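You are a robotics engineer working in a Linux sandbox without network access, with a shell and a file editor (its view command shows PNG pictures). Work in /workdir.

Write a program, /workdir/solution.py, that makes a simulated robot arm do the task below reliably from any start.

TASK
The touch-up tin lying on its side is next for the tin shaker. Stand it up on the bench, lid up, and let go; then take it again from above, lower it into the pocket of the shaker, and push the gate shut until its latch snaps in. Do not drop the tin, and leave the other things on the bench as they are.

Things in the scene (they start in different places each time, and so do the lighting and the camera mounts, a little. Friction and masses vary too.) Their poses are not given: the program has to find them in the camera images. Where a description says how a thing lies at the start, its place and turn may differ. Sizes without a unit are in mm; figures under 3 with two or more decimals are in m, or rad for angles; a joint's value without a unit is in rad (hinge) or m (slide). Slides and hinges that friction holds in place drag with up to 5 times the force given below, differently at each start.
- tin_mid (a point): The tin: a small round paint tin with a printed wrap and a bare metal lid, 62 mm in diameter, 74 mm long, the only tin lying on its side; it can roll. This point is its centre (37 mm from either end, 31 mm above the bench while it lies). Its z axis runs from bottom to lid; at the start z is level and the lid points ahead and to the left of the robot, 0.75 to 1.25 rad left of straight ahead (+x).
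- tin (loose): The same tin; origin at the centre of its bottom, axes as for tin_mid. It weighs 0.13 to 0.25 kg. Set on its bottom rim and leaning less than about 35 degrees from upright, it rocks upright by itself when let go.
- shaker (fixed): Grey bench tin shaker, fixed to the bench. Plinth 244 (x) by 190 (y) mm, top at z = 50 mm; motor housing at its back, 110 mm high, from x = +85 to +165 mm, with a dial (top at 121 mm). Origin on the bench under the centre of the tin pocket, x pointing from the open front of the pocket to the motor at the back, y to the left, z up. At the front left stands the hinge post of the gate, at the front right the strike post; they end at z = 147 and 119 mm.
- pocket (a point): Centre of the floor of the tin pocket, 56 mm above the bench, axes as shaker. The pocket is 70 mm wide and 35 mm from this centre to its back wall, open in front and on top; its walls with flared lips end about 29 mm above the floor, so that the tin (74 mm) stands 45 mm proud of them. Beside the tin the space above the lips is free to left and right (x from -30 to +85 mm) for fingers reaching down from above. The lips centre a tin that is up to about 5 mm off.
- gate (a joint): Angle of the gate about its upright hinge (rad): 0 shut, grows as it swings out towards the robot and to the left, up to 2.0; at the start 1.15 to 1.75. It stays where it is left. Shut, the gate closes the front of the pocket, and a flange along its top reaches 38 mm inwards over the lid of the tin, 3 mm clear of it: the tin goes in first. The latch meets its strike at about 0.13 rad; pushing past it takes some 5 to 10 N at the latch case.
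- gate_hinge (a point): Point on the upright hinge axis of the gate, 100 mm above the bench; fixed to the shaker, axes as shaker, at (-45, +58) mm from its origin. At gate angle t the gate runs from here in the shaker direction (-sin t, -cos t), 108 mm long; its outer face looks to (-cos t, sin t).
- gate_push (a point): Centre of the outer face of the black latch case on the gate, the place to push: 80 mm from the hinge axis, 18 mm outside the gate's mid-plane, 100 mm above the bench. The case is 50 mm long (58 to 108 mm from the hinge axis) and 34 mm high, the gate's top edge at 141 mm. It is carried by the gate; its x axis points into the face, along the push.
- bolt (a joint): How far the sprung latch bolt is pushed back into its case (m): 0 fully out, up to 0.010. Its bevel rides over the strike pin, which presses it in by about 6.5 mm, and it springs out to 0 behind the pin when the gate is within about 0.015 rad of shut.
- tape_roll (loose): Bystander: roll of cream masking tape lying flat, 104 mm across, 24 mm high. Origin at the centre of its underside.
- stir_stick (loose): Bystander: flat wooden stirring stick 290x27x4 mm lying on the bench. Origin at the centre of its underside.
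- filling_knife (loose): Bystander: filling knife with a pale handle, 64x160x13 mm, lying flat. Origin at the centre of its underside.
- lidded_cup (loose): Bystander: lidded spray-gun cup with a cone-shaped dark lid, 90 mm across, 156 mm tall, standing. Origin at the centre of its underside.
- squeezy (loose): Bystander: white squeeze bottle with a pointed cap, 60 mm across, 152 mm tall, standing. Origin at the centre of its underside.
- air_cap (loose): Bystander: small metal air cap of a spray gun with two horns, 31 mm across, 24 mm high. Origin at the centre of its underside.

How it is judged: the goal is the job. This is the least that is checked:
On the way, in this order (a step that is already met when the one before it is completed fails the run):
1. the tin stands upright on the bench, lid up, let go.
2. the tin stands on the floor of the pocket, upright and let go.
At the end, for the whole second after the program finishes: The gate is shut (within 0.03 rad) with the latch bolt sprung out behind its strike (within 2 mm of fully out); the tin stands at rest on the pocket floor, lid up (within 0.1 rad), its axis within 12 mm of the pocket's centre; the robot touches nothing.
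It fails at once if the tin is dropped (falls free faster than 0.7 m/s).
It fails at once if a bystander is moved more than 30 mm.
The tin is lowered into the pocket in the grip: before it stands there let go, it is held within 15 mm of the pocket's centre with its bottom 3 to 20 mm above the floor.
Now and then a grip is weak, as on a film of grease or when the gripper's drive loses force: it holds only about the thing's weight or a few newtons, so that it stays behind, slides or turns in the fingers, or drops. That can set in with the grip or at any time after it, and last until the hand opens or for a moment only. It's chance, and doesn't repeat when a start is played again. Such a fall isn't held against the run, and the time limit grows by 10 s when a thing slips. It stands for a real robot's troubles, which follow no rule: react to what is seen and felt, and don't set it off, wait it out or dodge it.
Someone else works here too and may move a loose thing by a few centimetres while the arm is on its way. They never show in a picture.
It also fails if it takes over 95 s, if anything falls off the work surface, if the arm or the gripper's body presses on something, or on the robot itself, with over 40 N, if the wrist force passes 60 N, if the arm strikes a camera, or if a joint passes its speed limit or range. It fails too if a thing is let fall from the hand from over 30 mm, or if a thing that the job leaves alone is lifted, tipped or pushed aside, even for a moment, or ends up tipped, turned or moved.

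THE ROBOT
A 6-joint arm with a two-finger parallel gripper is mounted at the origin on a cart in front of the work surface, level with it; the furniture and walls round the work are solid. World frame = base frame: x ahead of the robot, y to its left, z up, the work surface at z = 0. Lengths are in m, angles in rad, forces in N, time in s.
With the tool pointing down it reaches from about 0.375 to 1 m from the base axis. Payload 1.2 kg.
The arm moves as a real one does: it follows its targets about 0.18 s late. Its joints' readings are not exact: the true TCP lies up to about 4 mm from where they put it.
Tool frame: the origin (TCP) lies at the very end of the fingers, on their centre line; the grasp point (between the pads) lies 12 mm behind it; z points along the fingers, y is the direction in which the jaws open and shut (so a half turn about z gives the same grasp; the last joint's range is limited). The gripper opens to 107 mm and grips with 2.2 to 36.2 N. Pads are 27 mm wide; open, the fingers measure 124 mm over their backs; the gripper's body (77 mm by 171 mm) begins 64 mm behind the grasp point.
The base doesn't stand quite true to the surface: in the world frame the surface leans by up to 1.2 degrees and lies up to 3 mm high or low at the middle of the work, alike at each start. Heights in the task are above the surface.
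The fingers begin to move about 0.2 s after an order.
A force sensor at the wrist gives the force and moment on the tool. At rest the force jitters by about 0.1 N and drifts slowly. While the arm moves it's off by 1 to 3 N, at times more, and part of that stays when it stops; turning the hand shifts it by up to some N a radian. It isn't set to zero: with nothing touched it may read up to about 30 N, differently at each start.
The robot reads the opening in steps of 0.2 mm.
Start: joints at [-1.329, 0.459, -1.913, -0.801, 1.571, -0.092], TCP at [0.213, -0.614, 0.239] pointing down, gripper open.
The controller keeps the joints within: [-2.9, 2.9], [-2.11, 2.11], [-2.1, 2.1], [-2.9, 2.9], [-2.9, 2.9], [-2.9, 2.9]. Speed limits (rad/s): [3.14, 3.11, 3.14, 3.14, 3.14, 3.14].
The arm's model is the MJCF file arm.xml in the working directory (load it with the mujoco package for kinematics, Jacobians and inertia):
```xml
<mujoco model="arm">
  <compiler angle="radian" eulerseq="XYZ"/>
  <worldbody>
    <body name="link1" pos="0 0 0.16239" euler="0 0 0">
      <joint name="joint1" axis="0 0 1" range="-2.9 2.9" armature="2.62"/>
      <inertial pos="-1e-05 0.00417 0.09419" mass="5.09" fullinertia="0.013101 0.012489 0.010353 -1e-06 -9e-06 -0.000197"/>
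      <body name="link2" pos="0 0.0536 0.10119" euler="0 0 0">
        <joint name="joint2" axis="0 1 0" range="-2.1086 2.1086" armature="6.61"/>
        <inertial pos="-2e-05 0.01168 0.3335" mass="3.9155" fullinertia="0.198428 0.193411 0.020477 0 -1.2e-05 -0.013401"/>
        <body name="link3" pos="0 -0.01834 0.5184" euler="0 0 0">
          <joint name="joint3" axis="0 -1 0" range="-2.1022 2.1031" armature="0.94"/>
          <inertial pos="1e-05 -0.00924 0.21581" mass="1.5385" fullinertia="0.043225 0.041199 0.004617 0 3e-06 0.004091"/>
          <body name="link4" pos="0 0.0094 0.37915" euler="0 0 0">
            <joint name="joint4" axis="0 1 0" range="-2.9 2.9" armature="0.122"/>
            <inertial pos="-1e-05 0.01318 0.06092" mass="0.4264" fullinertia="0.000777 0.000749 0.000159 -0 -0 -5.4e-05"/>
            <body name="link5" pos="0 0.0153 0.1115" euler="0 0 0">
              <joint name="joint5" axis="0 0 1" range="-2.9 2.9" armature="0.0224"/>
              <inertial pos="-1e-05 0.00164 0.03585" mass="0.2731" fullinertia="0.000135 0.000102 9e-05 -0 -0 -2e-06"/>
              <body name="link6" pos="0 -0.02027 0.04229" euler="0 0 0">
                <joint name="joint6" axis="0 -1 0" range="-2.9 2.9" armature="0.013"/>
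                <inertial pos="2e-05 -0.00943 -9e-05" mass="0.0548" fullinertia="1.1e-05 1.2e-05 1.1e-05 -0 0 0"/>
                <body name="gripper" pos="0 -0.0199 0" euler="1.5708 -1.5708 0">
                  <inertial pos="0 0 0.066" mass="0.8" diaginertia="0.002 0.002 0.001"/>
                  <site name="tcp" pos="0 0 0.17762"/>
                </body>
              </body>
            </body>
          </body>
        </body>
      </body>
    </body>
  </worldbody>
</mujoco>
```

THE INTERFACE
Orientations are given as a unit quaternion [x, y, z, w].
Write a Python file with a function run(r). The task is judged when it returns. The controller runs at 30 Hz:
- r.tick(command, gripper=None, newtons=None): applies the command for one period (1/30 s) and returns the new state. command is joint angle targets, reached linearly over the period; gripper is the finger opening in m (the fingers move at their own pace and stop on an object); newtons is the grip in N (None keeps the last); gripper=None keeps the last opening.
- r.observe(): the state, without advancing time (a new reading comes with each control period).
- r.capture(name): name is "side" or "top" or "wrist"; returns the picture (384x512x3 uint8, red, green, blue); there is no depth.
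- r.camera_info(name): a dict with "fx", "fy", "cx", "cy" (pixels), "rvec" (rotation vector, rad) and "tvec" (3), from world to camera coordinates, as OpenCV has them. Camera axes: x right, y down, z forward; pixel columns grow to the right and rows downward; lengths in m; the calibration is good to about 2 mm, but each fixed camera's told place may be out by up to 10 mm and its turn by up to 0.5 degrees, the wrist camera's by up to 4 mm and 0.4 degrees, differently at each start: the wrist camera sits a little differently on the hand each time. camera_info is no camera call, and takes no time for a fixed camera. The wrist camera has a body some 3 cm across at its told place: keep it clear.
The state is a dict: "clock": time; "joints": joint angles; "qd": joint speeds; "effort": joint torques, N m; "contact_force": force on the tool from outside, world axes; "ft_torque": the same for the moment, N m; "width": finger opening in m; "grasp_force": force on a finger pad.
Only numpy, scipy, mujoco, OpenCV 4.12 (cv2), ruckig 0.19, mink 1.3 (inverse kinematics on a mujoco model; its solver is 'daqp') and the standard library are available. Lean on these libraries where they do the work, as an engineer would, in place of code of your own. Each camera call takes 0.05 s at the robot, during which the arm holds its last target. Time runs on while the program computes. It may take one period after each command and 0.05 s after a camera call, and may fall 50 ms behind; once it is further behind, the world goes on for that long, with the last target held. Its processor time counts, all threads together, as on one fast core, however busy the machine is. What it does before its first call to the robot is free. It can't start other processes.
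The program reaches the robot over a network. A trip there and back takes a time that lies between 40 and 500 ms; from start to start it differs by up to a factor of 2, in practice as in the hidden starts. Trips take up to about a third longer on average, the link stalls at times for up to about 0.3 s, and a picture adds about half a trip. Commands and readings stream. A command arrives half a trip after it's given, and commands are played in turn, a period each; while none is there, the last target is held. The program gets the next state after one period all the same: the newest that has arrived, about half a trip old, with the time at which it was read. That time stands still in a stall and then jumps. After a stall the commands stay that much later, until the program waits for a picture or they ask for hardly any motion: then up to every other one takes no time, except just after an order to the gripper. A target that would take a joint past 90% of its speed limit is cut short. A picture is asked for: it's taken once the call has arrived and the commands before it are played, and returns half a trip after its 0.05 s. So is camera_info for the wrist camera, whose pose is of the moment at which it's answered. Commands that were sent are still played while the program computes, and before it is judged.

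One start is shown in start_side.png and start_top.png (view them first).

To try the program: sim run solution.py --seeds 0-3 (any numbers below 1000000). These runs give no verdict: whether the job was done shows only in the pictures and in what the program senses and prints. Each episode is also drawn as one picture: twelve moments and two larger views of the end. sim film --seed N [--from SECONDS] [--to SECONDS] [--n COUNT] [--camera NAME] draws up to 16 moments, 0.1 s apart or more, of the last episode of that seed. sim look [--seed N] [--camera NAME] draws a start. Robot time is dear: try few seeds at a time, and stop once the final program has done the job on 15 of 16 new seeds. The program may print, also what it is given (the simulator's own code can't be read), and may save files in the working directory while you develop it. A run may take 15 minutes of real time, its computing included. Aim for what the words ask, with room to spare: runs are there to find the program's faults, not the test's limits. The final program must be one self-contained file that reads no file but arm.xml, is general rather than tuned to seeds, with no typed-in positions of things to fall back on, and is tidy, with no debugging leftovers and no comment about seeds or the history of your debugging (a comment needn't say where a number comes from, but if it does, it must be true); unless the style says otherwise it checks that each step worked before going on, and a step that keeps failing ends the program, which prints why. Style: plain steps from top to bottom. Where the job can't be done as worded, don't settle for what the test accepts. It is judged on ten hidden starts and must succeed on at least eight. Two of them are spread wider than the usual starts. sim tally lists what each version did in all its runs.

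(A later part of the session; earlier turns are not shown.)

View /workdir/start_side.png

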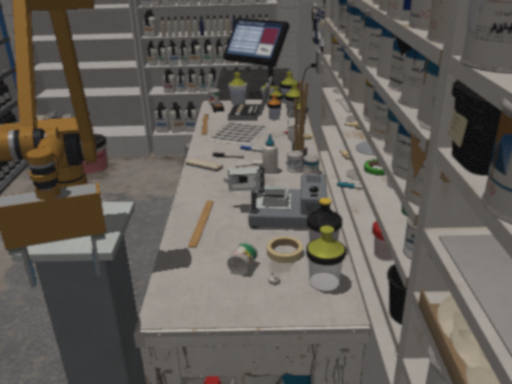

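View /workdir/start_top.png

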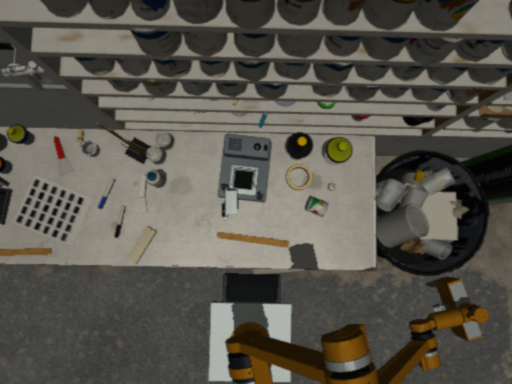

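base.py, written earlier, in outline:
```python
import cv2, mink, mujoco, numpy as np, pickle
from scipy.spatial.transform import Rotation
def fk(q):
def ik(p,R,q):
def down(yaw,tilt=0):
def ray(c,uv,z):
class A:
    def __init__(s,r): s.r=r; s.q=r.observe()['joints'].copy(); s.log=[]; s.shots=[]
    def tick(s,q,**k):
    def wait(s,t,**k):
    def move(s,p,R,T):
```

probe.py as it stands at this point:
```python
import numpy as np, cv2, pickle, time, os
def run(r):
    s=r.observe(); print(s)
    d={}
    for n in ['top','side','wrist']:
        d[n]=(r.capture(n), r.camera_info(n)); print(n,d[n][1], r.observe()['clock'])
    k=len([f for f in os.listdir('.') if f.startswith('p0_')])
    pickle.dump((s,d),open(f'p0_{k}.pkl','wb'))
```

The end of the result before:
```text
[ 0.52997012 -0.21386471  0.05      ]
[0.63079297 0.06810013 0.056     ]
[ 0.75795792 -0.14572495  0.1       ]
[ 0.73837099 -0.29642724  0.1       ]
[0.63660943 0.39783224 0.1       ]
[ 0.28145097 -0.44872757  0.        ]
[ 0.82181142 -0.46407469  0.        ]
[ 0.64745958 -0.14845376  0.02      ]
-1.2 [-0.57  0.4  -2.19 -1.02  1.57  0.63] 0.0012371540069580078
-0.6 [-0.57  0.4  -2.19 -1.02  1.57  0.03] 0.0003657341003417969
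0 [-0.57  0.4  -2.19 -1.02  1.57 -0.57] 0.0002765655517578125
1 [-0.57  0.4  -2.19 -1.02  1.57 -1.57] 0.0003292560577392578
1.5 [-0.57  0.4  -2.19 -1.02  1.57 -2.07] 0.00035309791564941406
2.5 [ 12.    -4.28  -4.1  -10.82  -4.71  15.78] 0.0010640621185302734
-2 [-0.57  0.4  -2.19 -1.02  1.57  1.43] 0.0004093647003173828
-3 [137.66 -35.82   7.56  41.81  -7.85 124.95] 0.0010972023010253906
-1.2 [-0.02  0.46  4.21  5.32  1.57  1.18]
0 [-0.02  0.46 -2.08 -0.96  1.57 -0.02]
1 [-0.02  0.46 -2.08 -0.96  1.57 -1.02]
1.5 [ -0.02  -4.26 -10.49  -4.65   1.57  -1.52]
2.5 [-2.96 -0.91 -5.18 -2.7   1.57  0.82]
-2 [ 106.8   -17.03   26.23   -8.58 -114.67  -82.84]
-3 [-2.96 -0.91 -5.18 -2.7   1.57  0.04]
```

```bash
cd /workdir; cat >> base.py <<'E'
    def jmove(s,q1,T):
        q0=s.q.copy();n=int(T/DT)
        for i in range(1,n+1):
            u=i/n;u=u**3*(10-15*u+6*u*u); s.tick(q0+u*(q1-q0))
def seedB(p): return np.array([np.arctan2(p[1],p[0]),0.8,-1.5,2.4,-1.571,0])
E
python -c "
from base import *
np.set_printoptions(suppress=True,precision=3)
for p in [(.45,-.2,.22),(.5,-.2,.2),(.55,.07,.2),(.6,.07,.2),(.63,.07,.2),(.63,.07,.1),(.63,.07,.15),(.67,.07,.15),(.67,.07,.1),(.67,.07,.02),(.7,.07,.02)]:
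    q=ik(p,down(np.pi),seedB(p));print(p,q,CFG.data.body('link4').xpos,CFG.data.body('link3').xpos)
q0=np.array([-1.329, 0.459, -1.913, -0.801, 1.571, -0.092]);p=(.45,-.2,.22);q1=ik(p,down(np.pi),seedB(p))
for u in np.linspace(0,1,11): print(fk(q0+u*(q1-q0))[0],CFG.data.body('link6').xpos,fk(q0+u*(q1-q0))[1][:,2])
"
```

```text
(0.45, -0.2, 0.22) [-0.54   0.702 -1.492  2.518 -1.571 -0.54 ] [ 0.574 -0.292  0.438] [ 0.305 -0.142  0.659]
(0.5, -0.2, 0.2) [-0.492  0.799 -1.35   2.563 -1.571 -0.492] [ 0.628 -0.286  0.418] [ 0.344 -0.144  0.625]
(0.55, 0.07, 0.2) [ 0.018  0.826 -1.292  2.595 -1.571  0.018] [0.704 0.058 0.418] [0.38  0.042 0.615]
(0.6, 0.07, 0.2) [ 0.017  0.917 -1.092  2.703 -1.571  0.017] [0.754 0.057 0.418] [0.411 0.042 0.579]
(0.63, 0.07, 0.2) [ 0.016  0.98  -0.954  2.778 -1.571  0.016] [0.784 0.057 0.418] [0.43  0.042 0.553]
(0.63, 0.07, 0.1) [ 0.016  1.079 -1.018  2.615 -1.571  0.016] [0.784 0.057 0.318] [0.456 0.043 0.508]
(0.63, 0.07, 0.15) [ 0.016  1.026 -0.994  2.693 -1.571  0.016] [0.784 0.057 0.368] [0.443 0.042 0.532]
(0.67, 0.07, 0.15) [ 0.015  1.118 -0.783  2.812 -1.571  0.015] [0.824 0.057 0.368] [0.465 0.042 0.491]
(0.67, 0.07, 0.1) [ 0.015  1.166 -0.811  2.735 -1.571  0.015] [0.824 0.057 0.318] [0.476 0.042 0.468]
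(0.67, 0.07, 0.02) [ 0.015  1.26  -0.819  2.633 -1.571  0.015] [0.824 0.057 0.238] [0.493 0.043 0.422]
(0.7, 0.07, 0.02) [ 0.014  1.338 -0.625  2.749 -1.571  0.014] [0.854 0.057 0.238] [0.504 0.042 0.383]
[ 0.213 -0.614  0.238] [ 0.213 -0.614  0.436] [ 0.  0. -1.]
[ 0.18  -0.564  0.21 ] [ 0.256 -0.6    0.389] [-0.386  0.182 -0.905]
[ 0.15  -0.53   0.221] [ 0.293 -0.571  0.35 ] [-0.726  0.21  -0.655]
[ 0.14  -0.522  0.253] [ 0.325 -0.532  0.321] [-0.937  0.05  -0.345]
[ 0.161 -0.536  0.284] [ 0.351 -0.486  0.303] [-0.963 -0.253 -0.095]
[ 0.212 -0.553  0.295] [ 0.371 -0.436  0.295] [-0.804 -0.594  0.   ]
[ 0.284 -0.551  0.28 ] [ 0.388 -0.384  0.299] [-0.526 -0.845 -0.095]
[ 0.356 -0.513  0.245] [ 0.401 -0.333  0.314] [-0.228 -0.91  -0.345]
[ 0.411 -0.434  0.21 ] [ 0.414 -0.285  0.339] [-0.014 -0.756 -0.655]
[ 0.441 -0.323  0.196] [ 0.429 -0.24   0.375] [ 0.06  -0.422 -0.905]
[ 0.45 -0.2   0.22] [ 0.45  -0.2    0.418] [ 0.  0. -1.]
```

```bash
cd /workdir; cat > probe.py <<'E'
from base import *
def run(r):
    a=A(r); a.shot('top'); a.shot('side')
    p=(.45,-.2,.22);q1=ik(p,down(np.pi),seedB(p))
    a.jmove(q1,2.6); a.wait(.5); a.shot(); a.shot('side')
    def v(p,yaw,tilt=0,T=1.5):
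        a.move(p,down(yaw,tilt),T); st=a.wait(.6); a.shot(); print(p,st['joints'].round(2),st['effort'].round(2),st['contact_force'].round(1))
    v((.53,-.21,.15),np.pi-.3)
    v((.53,-.21,.15),1.1)
    v((.53,-.21,.09),1.1)
    v((.52,-.1,.2),np.pi)
    v((.53,.07,.2),np.pi)
    v((.58,.07,.2),np.pi); a.shot('side')
    v((.63,.07,.18),np.pi); a.shot('side'); a.shot('top')
    v((.60,.07,.18),np.pi/2)
    v((.60,.07,.18),np.pi)
    v((.60,.07,.18),-np.pi/2)
    v((.55,.07,.2),np.pi,-.3)
    v((.55,.07,.2),np.pi,.3)
    v((.45,.07,.2),np.pi)
    a.wait(1.5,gripper=0.062); a.shot()
    a.wait(1.5,gripper=0.0); a.shot();a.shot('side')
    pickle.dump((a.log,a.shots),open('data/p1.pkl','wb'))
E
sim run probe.py --seeds 0; ls pics
```

```text
seed 0: stopped at 0.00 s: the program stopped with an error, or used up its computing time (0.0 s)
  peaks (forces smoothed over 0.04 s; joint_speed as a share of its limit): {'wrist_N': 0.0, 'joint_speed': 0.0}
  printed:
    Traceback (most recent call last):
      File "/workdir/probe.py", line 1, in <module>
        from base import *
    ModuleNotFoundError: No module named 'base'
1 run
a.png
b.png
look_10.png
look_11.png
look_12.png
look_13.png
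look_14.png
look_15.png
look_16.png
look_5.png
look_6.png
look_7.png
look_8.png
look_9.png
```

```bash
cd /workdir; (cat base.py; tail -n +2 probe.py) > p.py; sim run p.py --seeds 0; ls -t pics | head -3
```

```text
seed 0: ran (40.76 s)
  peaks (forces smoothed over 0.04 s; joint_speed as a share of its limit): {'wrist_N': 0.61, 'joint_speed': 0.75}
  printed:
    (0.53, -0.21, 0.15) [-0.48  0.91 -1.27  2.54 -1.57 -0.18] [  0.74 -25.7    6.29   2.21  -0.07   0.07] [  7.5   5.3 -18.9]
    (0.53, -0.21, 0.15) [-0.48  0.91 -1.27  2.54 -1.57  1.56] [ 7.400e-01 -2.563e+01  6.230e+00  2.130e+00  2.000e-02  6.000e-02] [  2.1   5.9 -18.6]
    (0.53, -0.21, 0.09) [-0.48  0.98 -1.29  2.44 -1.57  1.56] [  0.61 -26.37   4.22   1.66  -0.04   0.09] [  2.    5.8 -18.6]
    (0.52, -0.1, 0.2) [-0.3   0.78 -1.38  2.55 -1.57 -0.3 ] [  0.78 -27.98   4.81   2.18   0.06  -0.1 ] [  8.5   5.9 -18.6]
    (0.53, 0.07, 0.2) [ 0.02  0.79 -1.36  2.56 -1.57  0.02] [  0.68 -23.67   6.28   2.15   0.05   0.07] [  8.    5.5 -18.4]
    (0.58, 0.07, 0.2) [ 0.02  0.88 -1.18  2.66 -1.57  0.02] [-1.350e+00 -2.571e+01  6.820e+00  2.170e+00  2.000e-02 -6.000e-02] [  7.8   5.8 -19.1]
    (0.63, 0.07, 0.18) [ 0.02  1.   -0.97  2.74 -1.57  0.02] [ -1.46 -28.04   7.11   2.14   0.08  -0.04] [  8.2   6.1 -18.7]
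    (0.6, 0.07, 0.18) [ 0.02  0.94 -1.11  2.67 -1.57  1.59] [  0.74 -31.51   5.35   1.62   0.07   0.13] [  3.2   4.4 -18.7]
    (0.6, 0.07, 0.18) [ 0.02  0.94 -1.11  2.67 -1.57  0.02] [  0.77 -31.58   5.35   1.64   0.12  -0.16] [  8.4   5.9 -18.5]
    (0.6, 0.07, 0.18) [ 0.02  0.94 -1.11  2.67 -1.57 -1.55] [  0.71 -31.66   5.29   1.76   0.14  -0.07] [  6.8  11.  -18.4]
    (0.55, 0.07, 0.2) [ 0.02  0.99 -1.1   2.9  -1.58  0.01] [ -1.29 -27.4    5.02   2.3   -0.13   0.11] [  8.4   6.1 -19.5]
    (0.55, 0.07, 0.2) [ 0.02  0.67 -1.51  2.24 -1.56  0.02] [  0.76 -26.2    5.11   1.4    0.07   0.12] [  7.8   5.9 -17.5]
    (0.45, 0.07, 0.2) [ 0.02  0.67 -1.63  2.41 -1.57  0.02] [  0.82 -20.21   4.11   2.17  -0.07   0.19] [  8.6   6.1 -18.9]
seed 0 drawn, picture: /workdir/pics/film_3_0.png
1 run
film_3_0.png
b.png
look_16.png
```

View /workdir/pics/film_3_0.png

```bash
cd /workdir; python -c "
from base import *
np.set_printoptions(suppress=True,precision=4,linewidth=150)
log,sh=pickle.load(open('data/p1.pkl','rb'))
W=[s for s in sh if s[0]=='wrist']
for n,im,c,st,q in W:
    R=cv2.Rodrigues(c['rvec'])[0];o=-R.T@c['tvec'];p,T=fk(st['joints'])
    print(T.T@(o-p)*1000,Rotation.from_matrix(T.T@R.T).as_rotvec(),(fk(q)[0]-p)*1000,st['width'])
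ims=[s[1][:,:,::-1] for s in W]
cv2.imwrite('pics/a.png',np.vstack([np.hstack(ims[i:i+4]) for i in range(0,16,4)]))
ims=[cv2.resize(s[1][:,:,::-1],None,fx=1.8,fy=1.8) for s in sh if s[0]!='wrist'][2:6]
cv2.imwrite('pics/b.png',np.vstack([np.hstack(ims[i:i+2]) for i in range(0,4,2)]))
"
```

View /workdir/pics/a.png

View /workdir/pics/b.png

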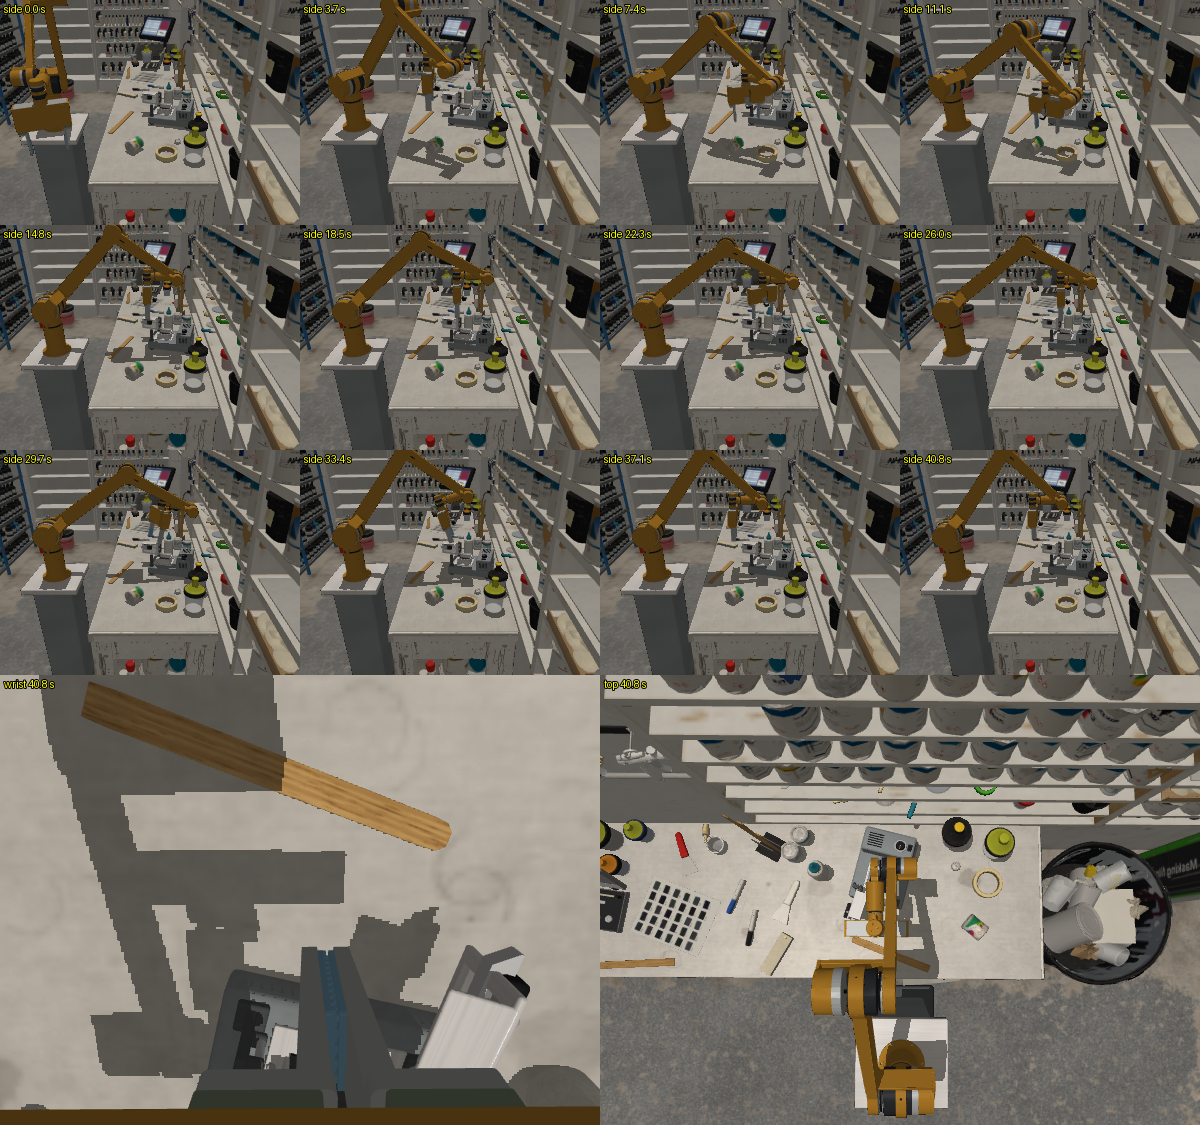

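```text
[  70.6997   -6.809  -157.8969] [-0.2036 -0.2043  1.561 ] [ 0.0044  0.0342 -0.0053] 0.106757
[  70.6912   -6.7942 -157.9069] [-0.2036 -0.2043  1.5609] [ 0.0026  0.0029 -0.0244] 0.106757
[  70.6891   -6.7966 -157.9027] [-0.2036 -0.2043  1.5609] [-0.0068 -0.0016  0.0009] 0.106757
[  70.6969   -6.7976 -157.8989] [-0.2036 -0.2043  1.5609] [-0.0134  0.0046 -0.0199] 0.106757
[  70.6858   -6.7916 -157.8883] [-0.2036 -0.2042  1.5609] [0.0088 0.0329 0.0354] 0.106757
[  70.6862   -6.8073 -157.9018] [-0.2037 -0.2043  1.561 ] [0.0053 0.0306 0.0005] 0.106757
[  70.6887   -6.7933 -157.906 ] [-0.2036 -0.2042  1.5609] [ 0.0074 -0.0085 -0.0144] 0.106757
[  70.6861   -6.8036 -157.8895] [-0.2036 -0.2043  1.5609] [ 0.0062 -0.0153 -0.0333] 0.106757
[  70.6625   -6.7818 -157.8923] [-0.2036 -0.2043  1.5609] [-0.0066  0.0412  0.0273] 0.106757
[  70.6893   -6.7906 -157.8958] [-0.2036 -0.2043  1.5609] [-0.0023  0.0008 -0.0055] 0.106757
[  70.681    -6.7885 -157.8997] [-0.2037 -0.2043  1.5609] [-0.0133  0.0159  0.0071] 0.106757
[  70.6932   -6.7852 -157.9076] [-0.2036 -0.2043  1.5609] [-4.3448 -0.071   5.4748] 0.106757
[  70.6959   -6.7952 -157.8716] [-0.2036 -0.2042  1.5609] [-0.0225  0.0012  0.0732] 0.106757
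[  70.6932   -6.7947 -157.9044] [-0.2036 -0.2042  1.5609] [-0.0145 -0.0006 -0.0011] 0.106757
[  70.6864   -6.7923 -157.8949] [-0.2036 -0.2043  1.5609] [ 0.0012 -0.0015 -0.0051] 0.062061000000000005
[  70.6864   -6.7946 -157.8968] [-0.2037 -0.2043  1.5609] [ 0.0047 -0.0036 -0.0016] 0.00045300000000000006
```

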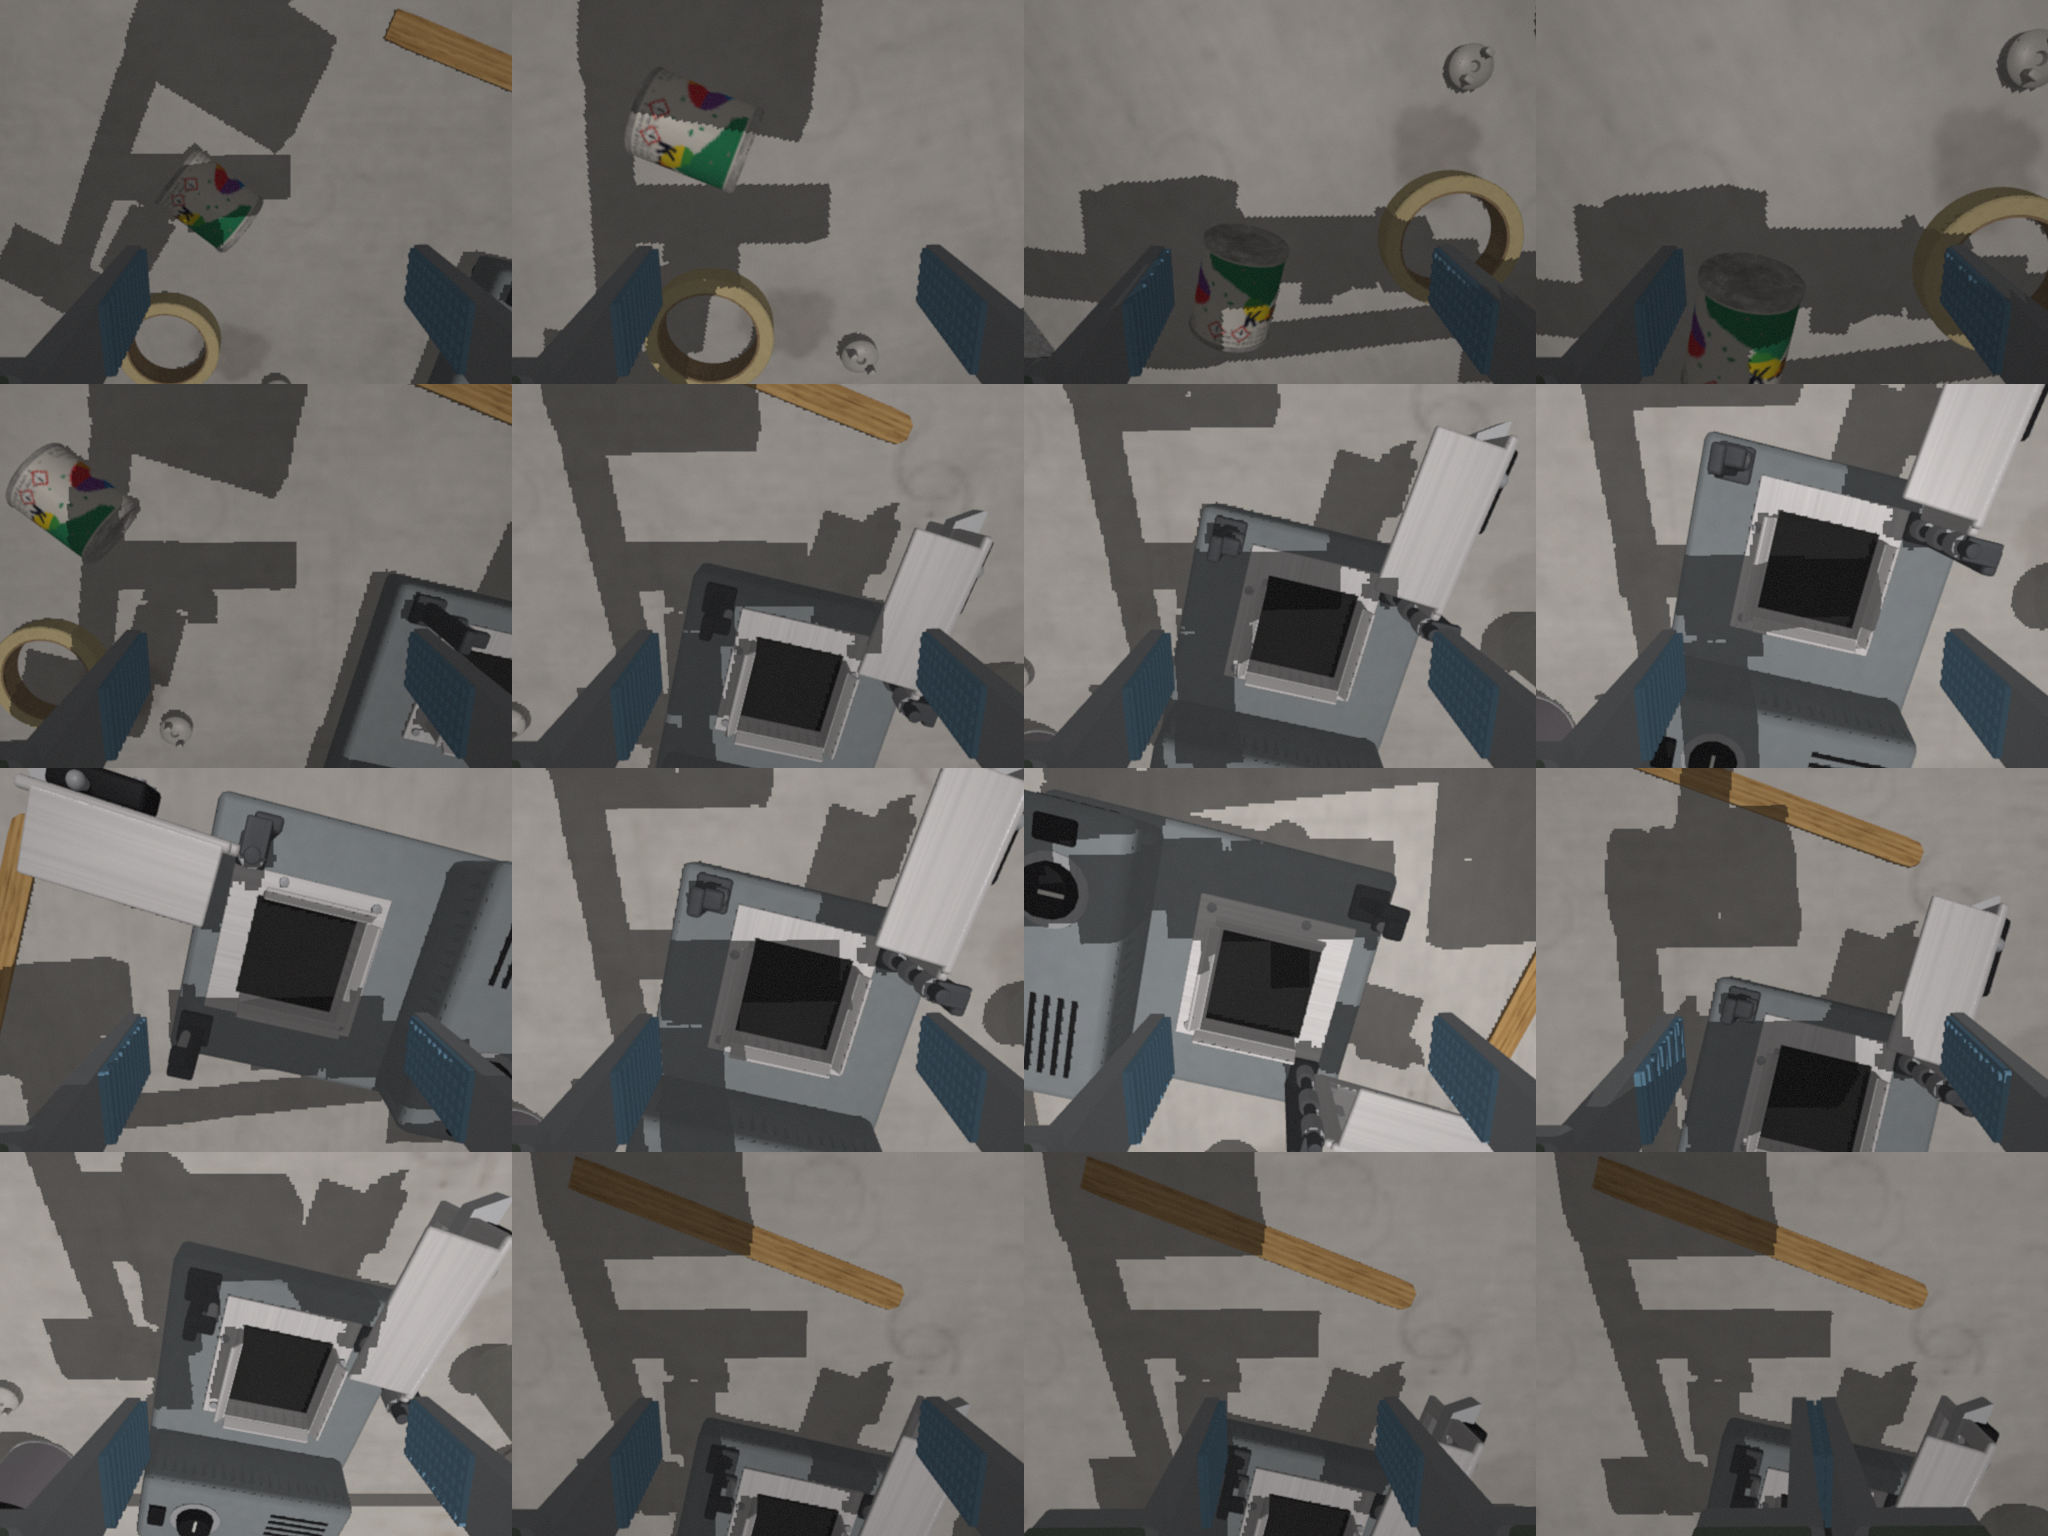

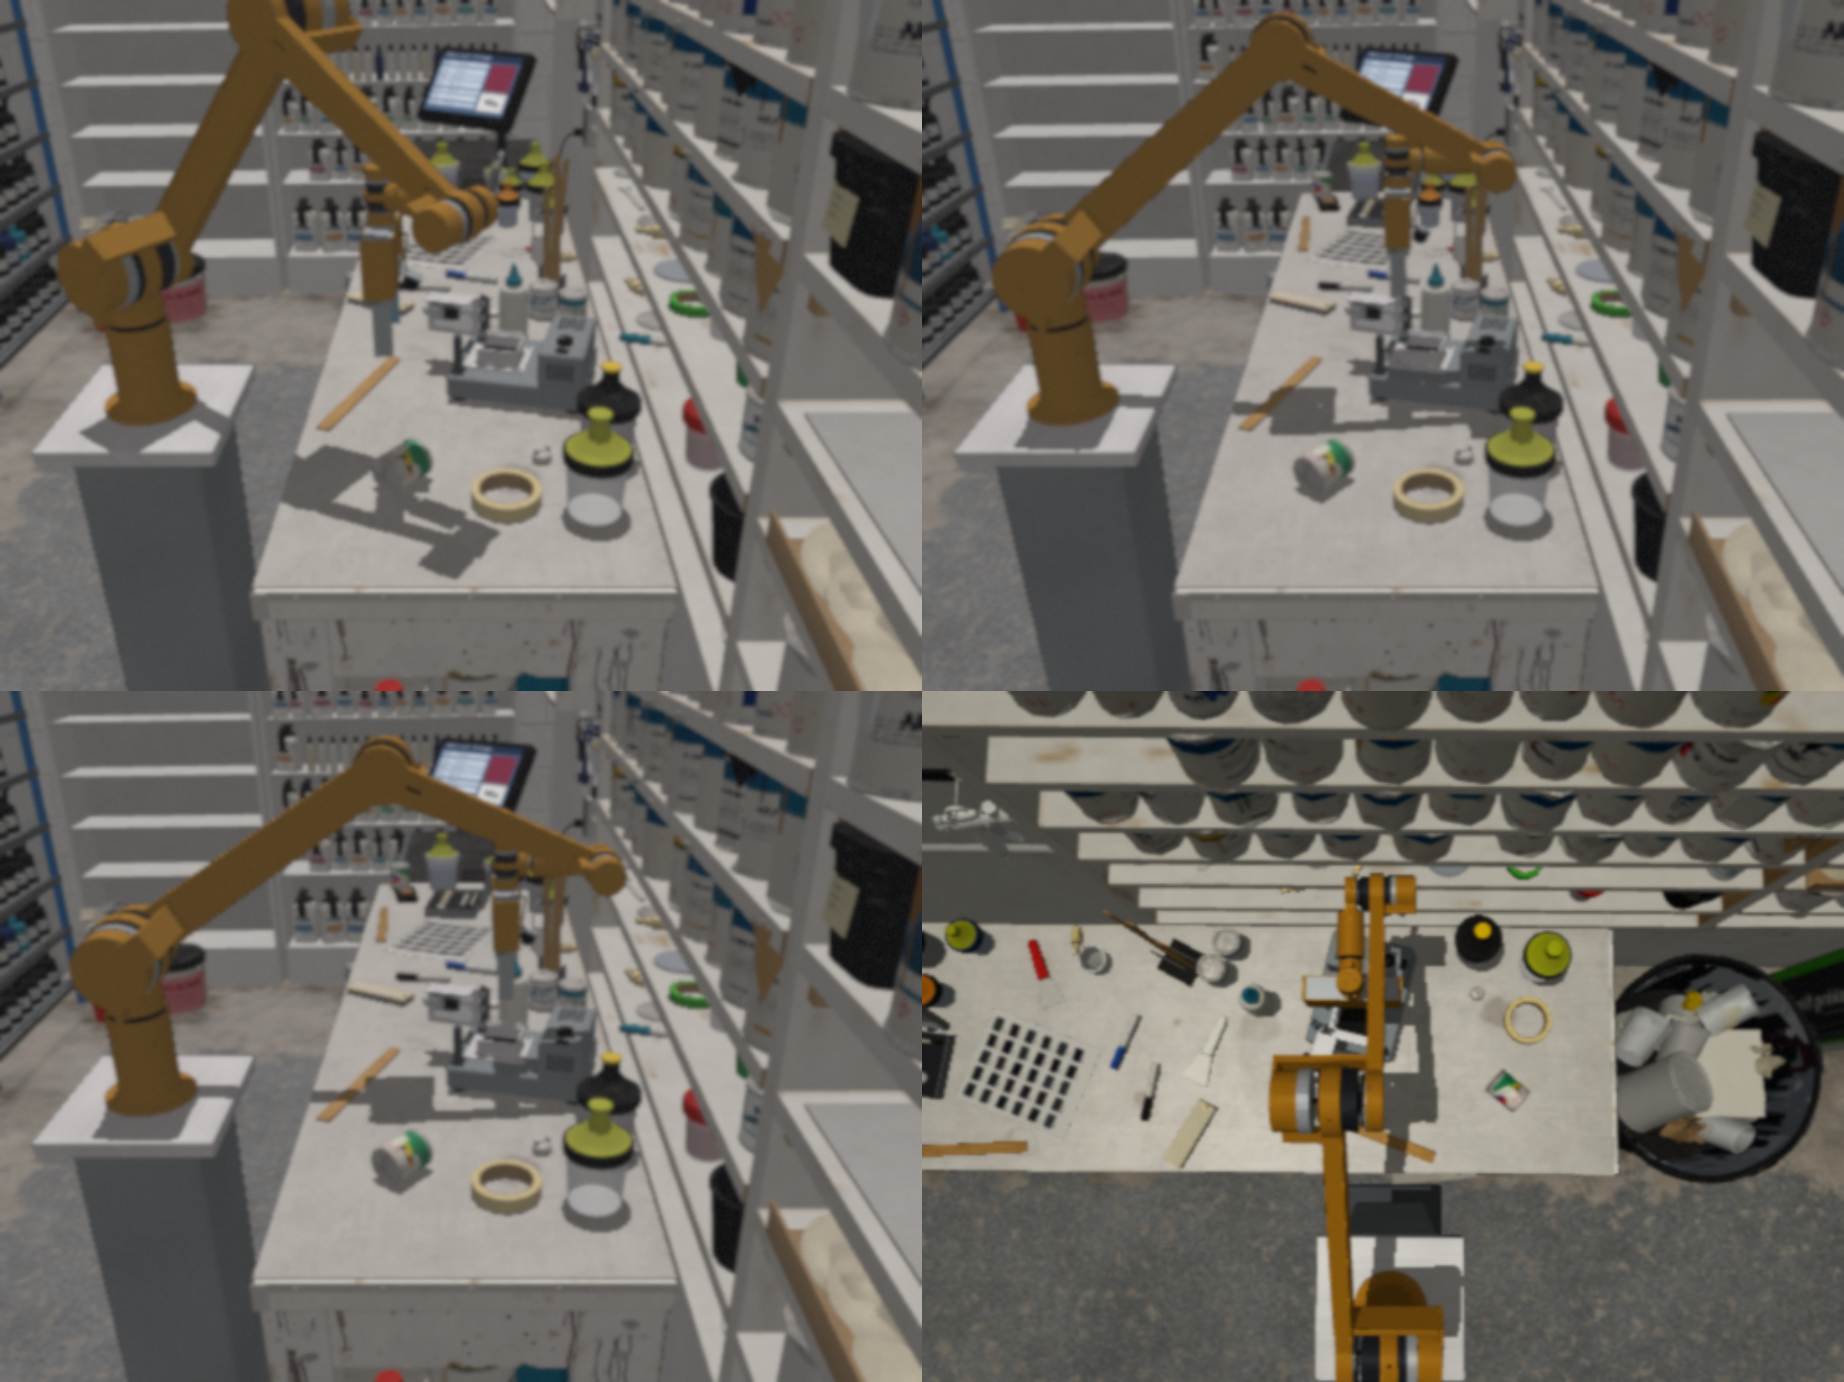

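```bash
cd /workdir; python -c "
from base import *
log,sh=pickle.load(open('data/p1.pkl','rb'))
W=[s[1][:,:,::-1] for s in sh if s[0]=='wrist']
def z(i,u,v,s=100):
    im=cv2.getRectSubPix(np.ascontiguousarray(W[i]),(2*s,2*s),(u,v)); im=cv2.resize(im,(600,600),interpolation=cv2.INTER_CUBIC); return (255*(im/200.).clip(0,1)**.7).astype('uint8')
cv2.imwrite('pics/a.png',np.vstack([np.hstack([z(1,180,130),z(2,220,284),z(4,100,120)]),np.hstack([z(7,285,185),z(8,290,185),z(10,240,215)]),np.hstack([z(0,100,284),z(0,412,284),z(15,280,284)])]))
"
```

View /workdir/pics/a.png

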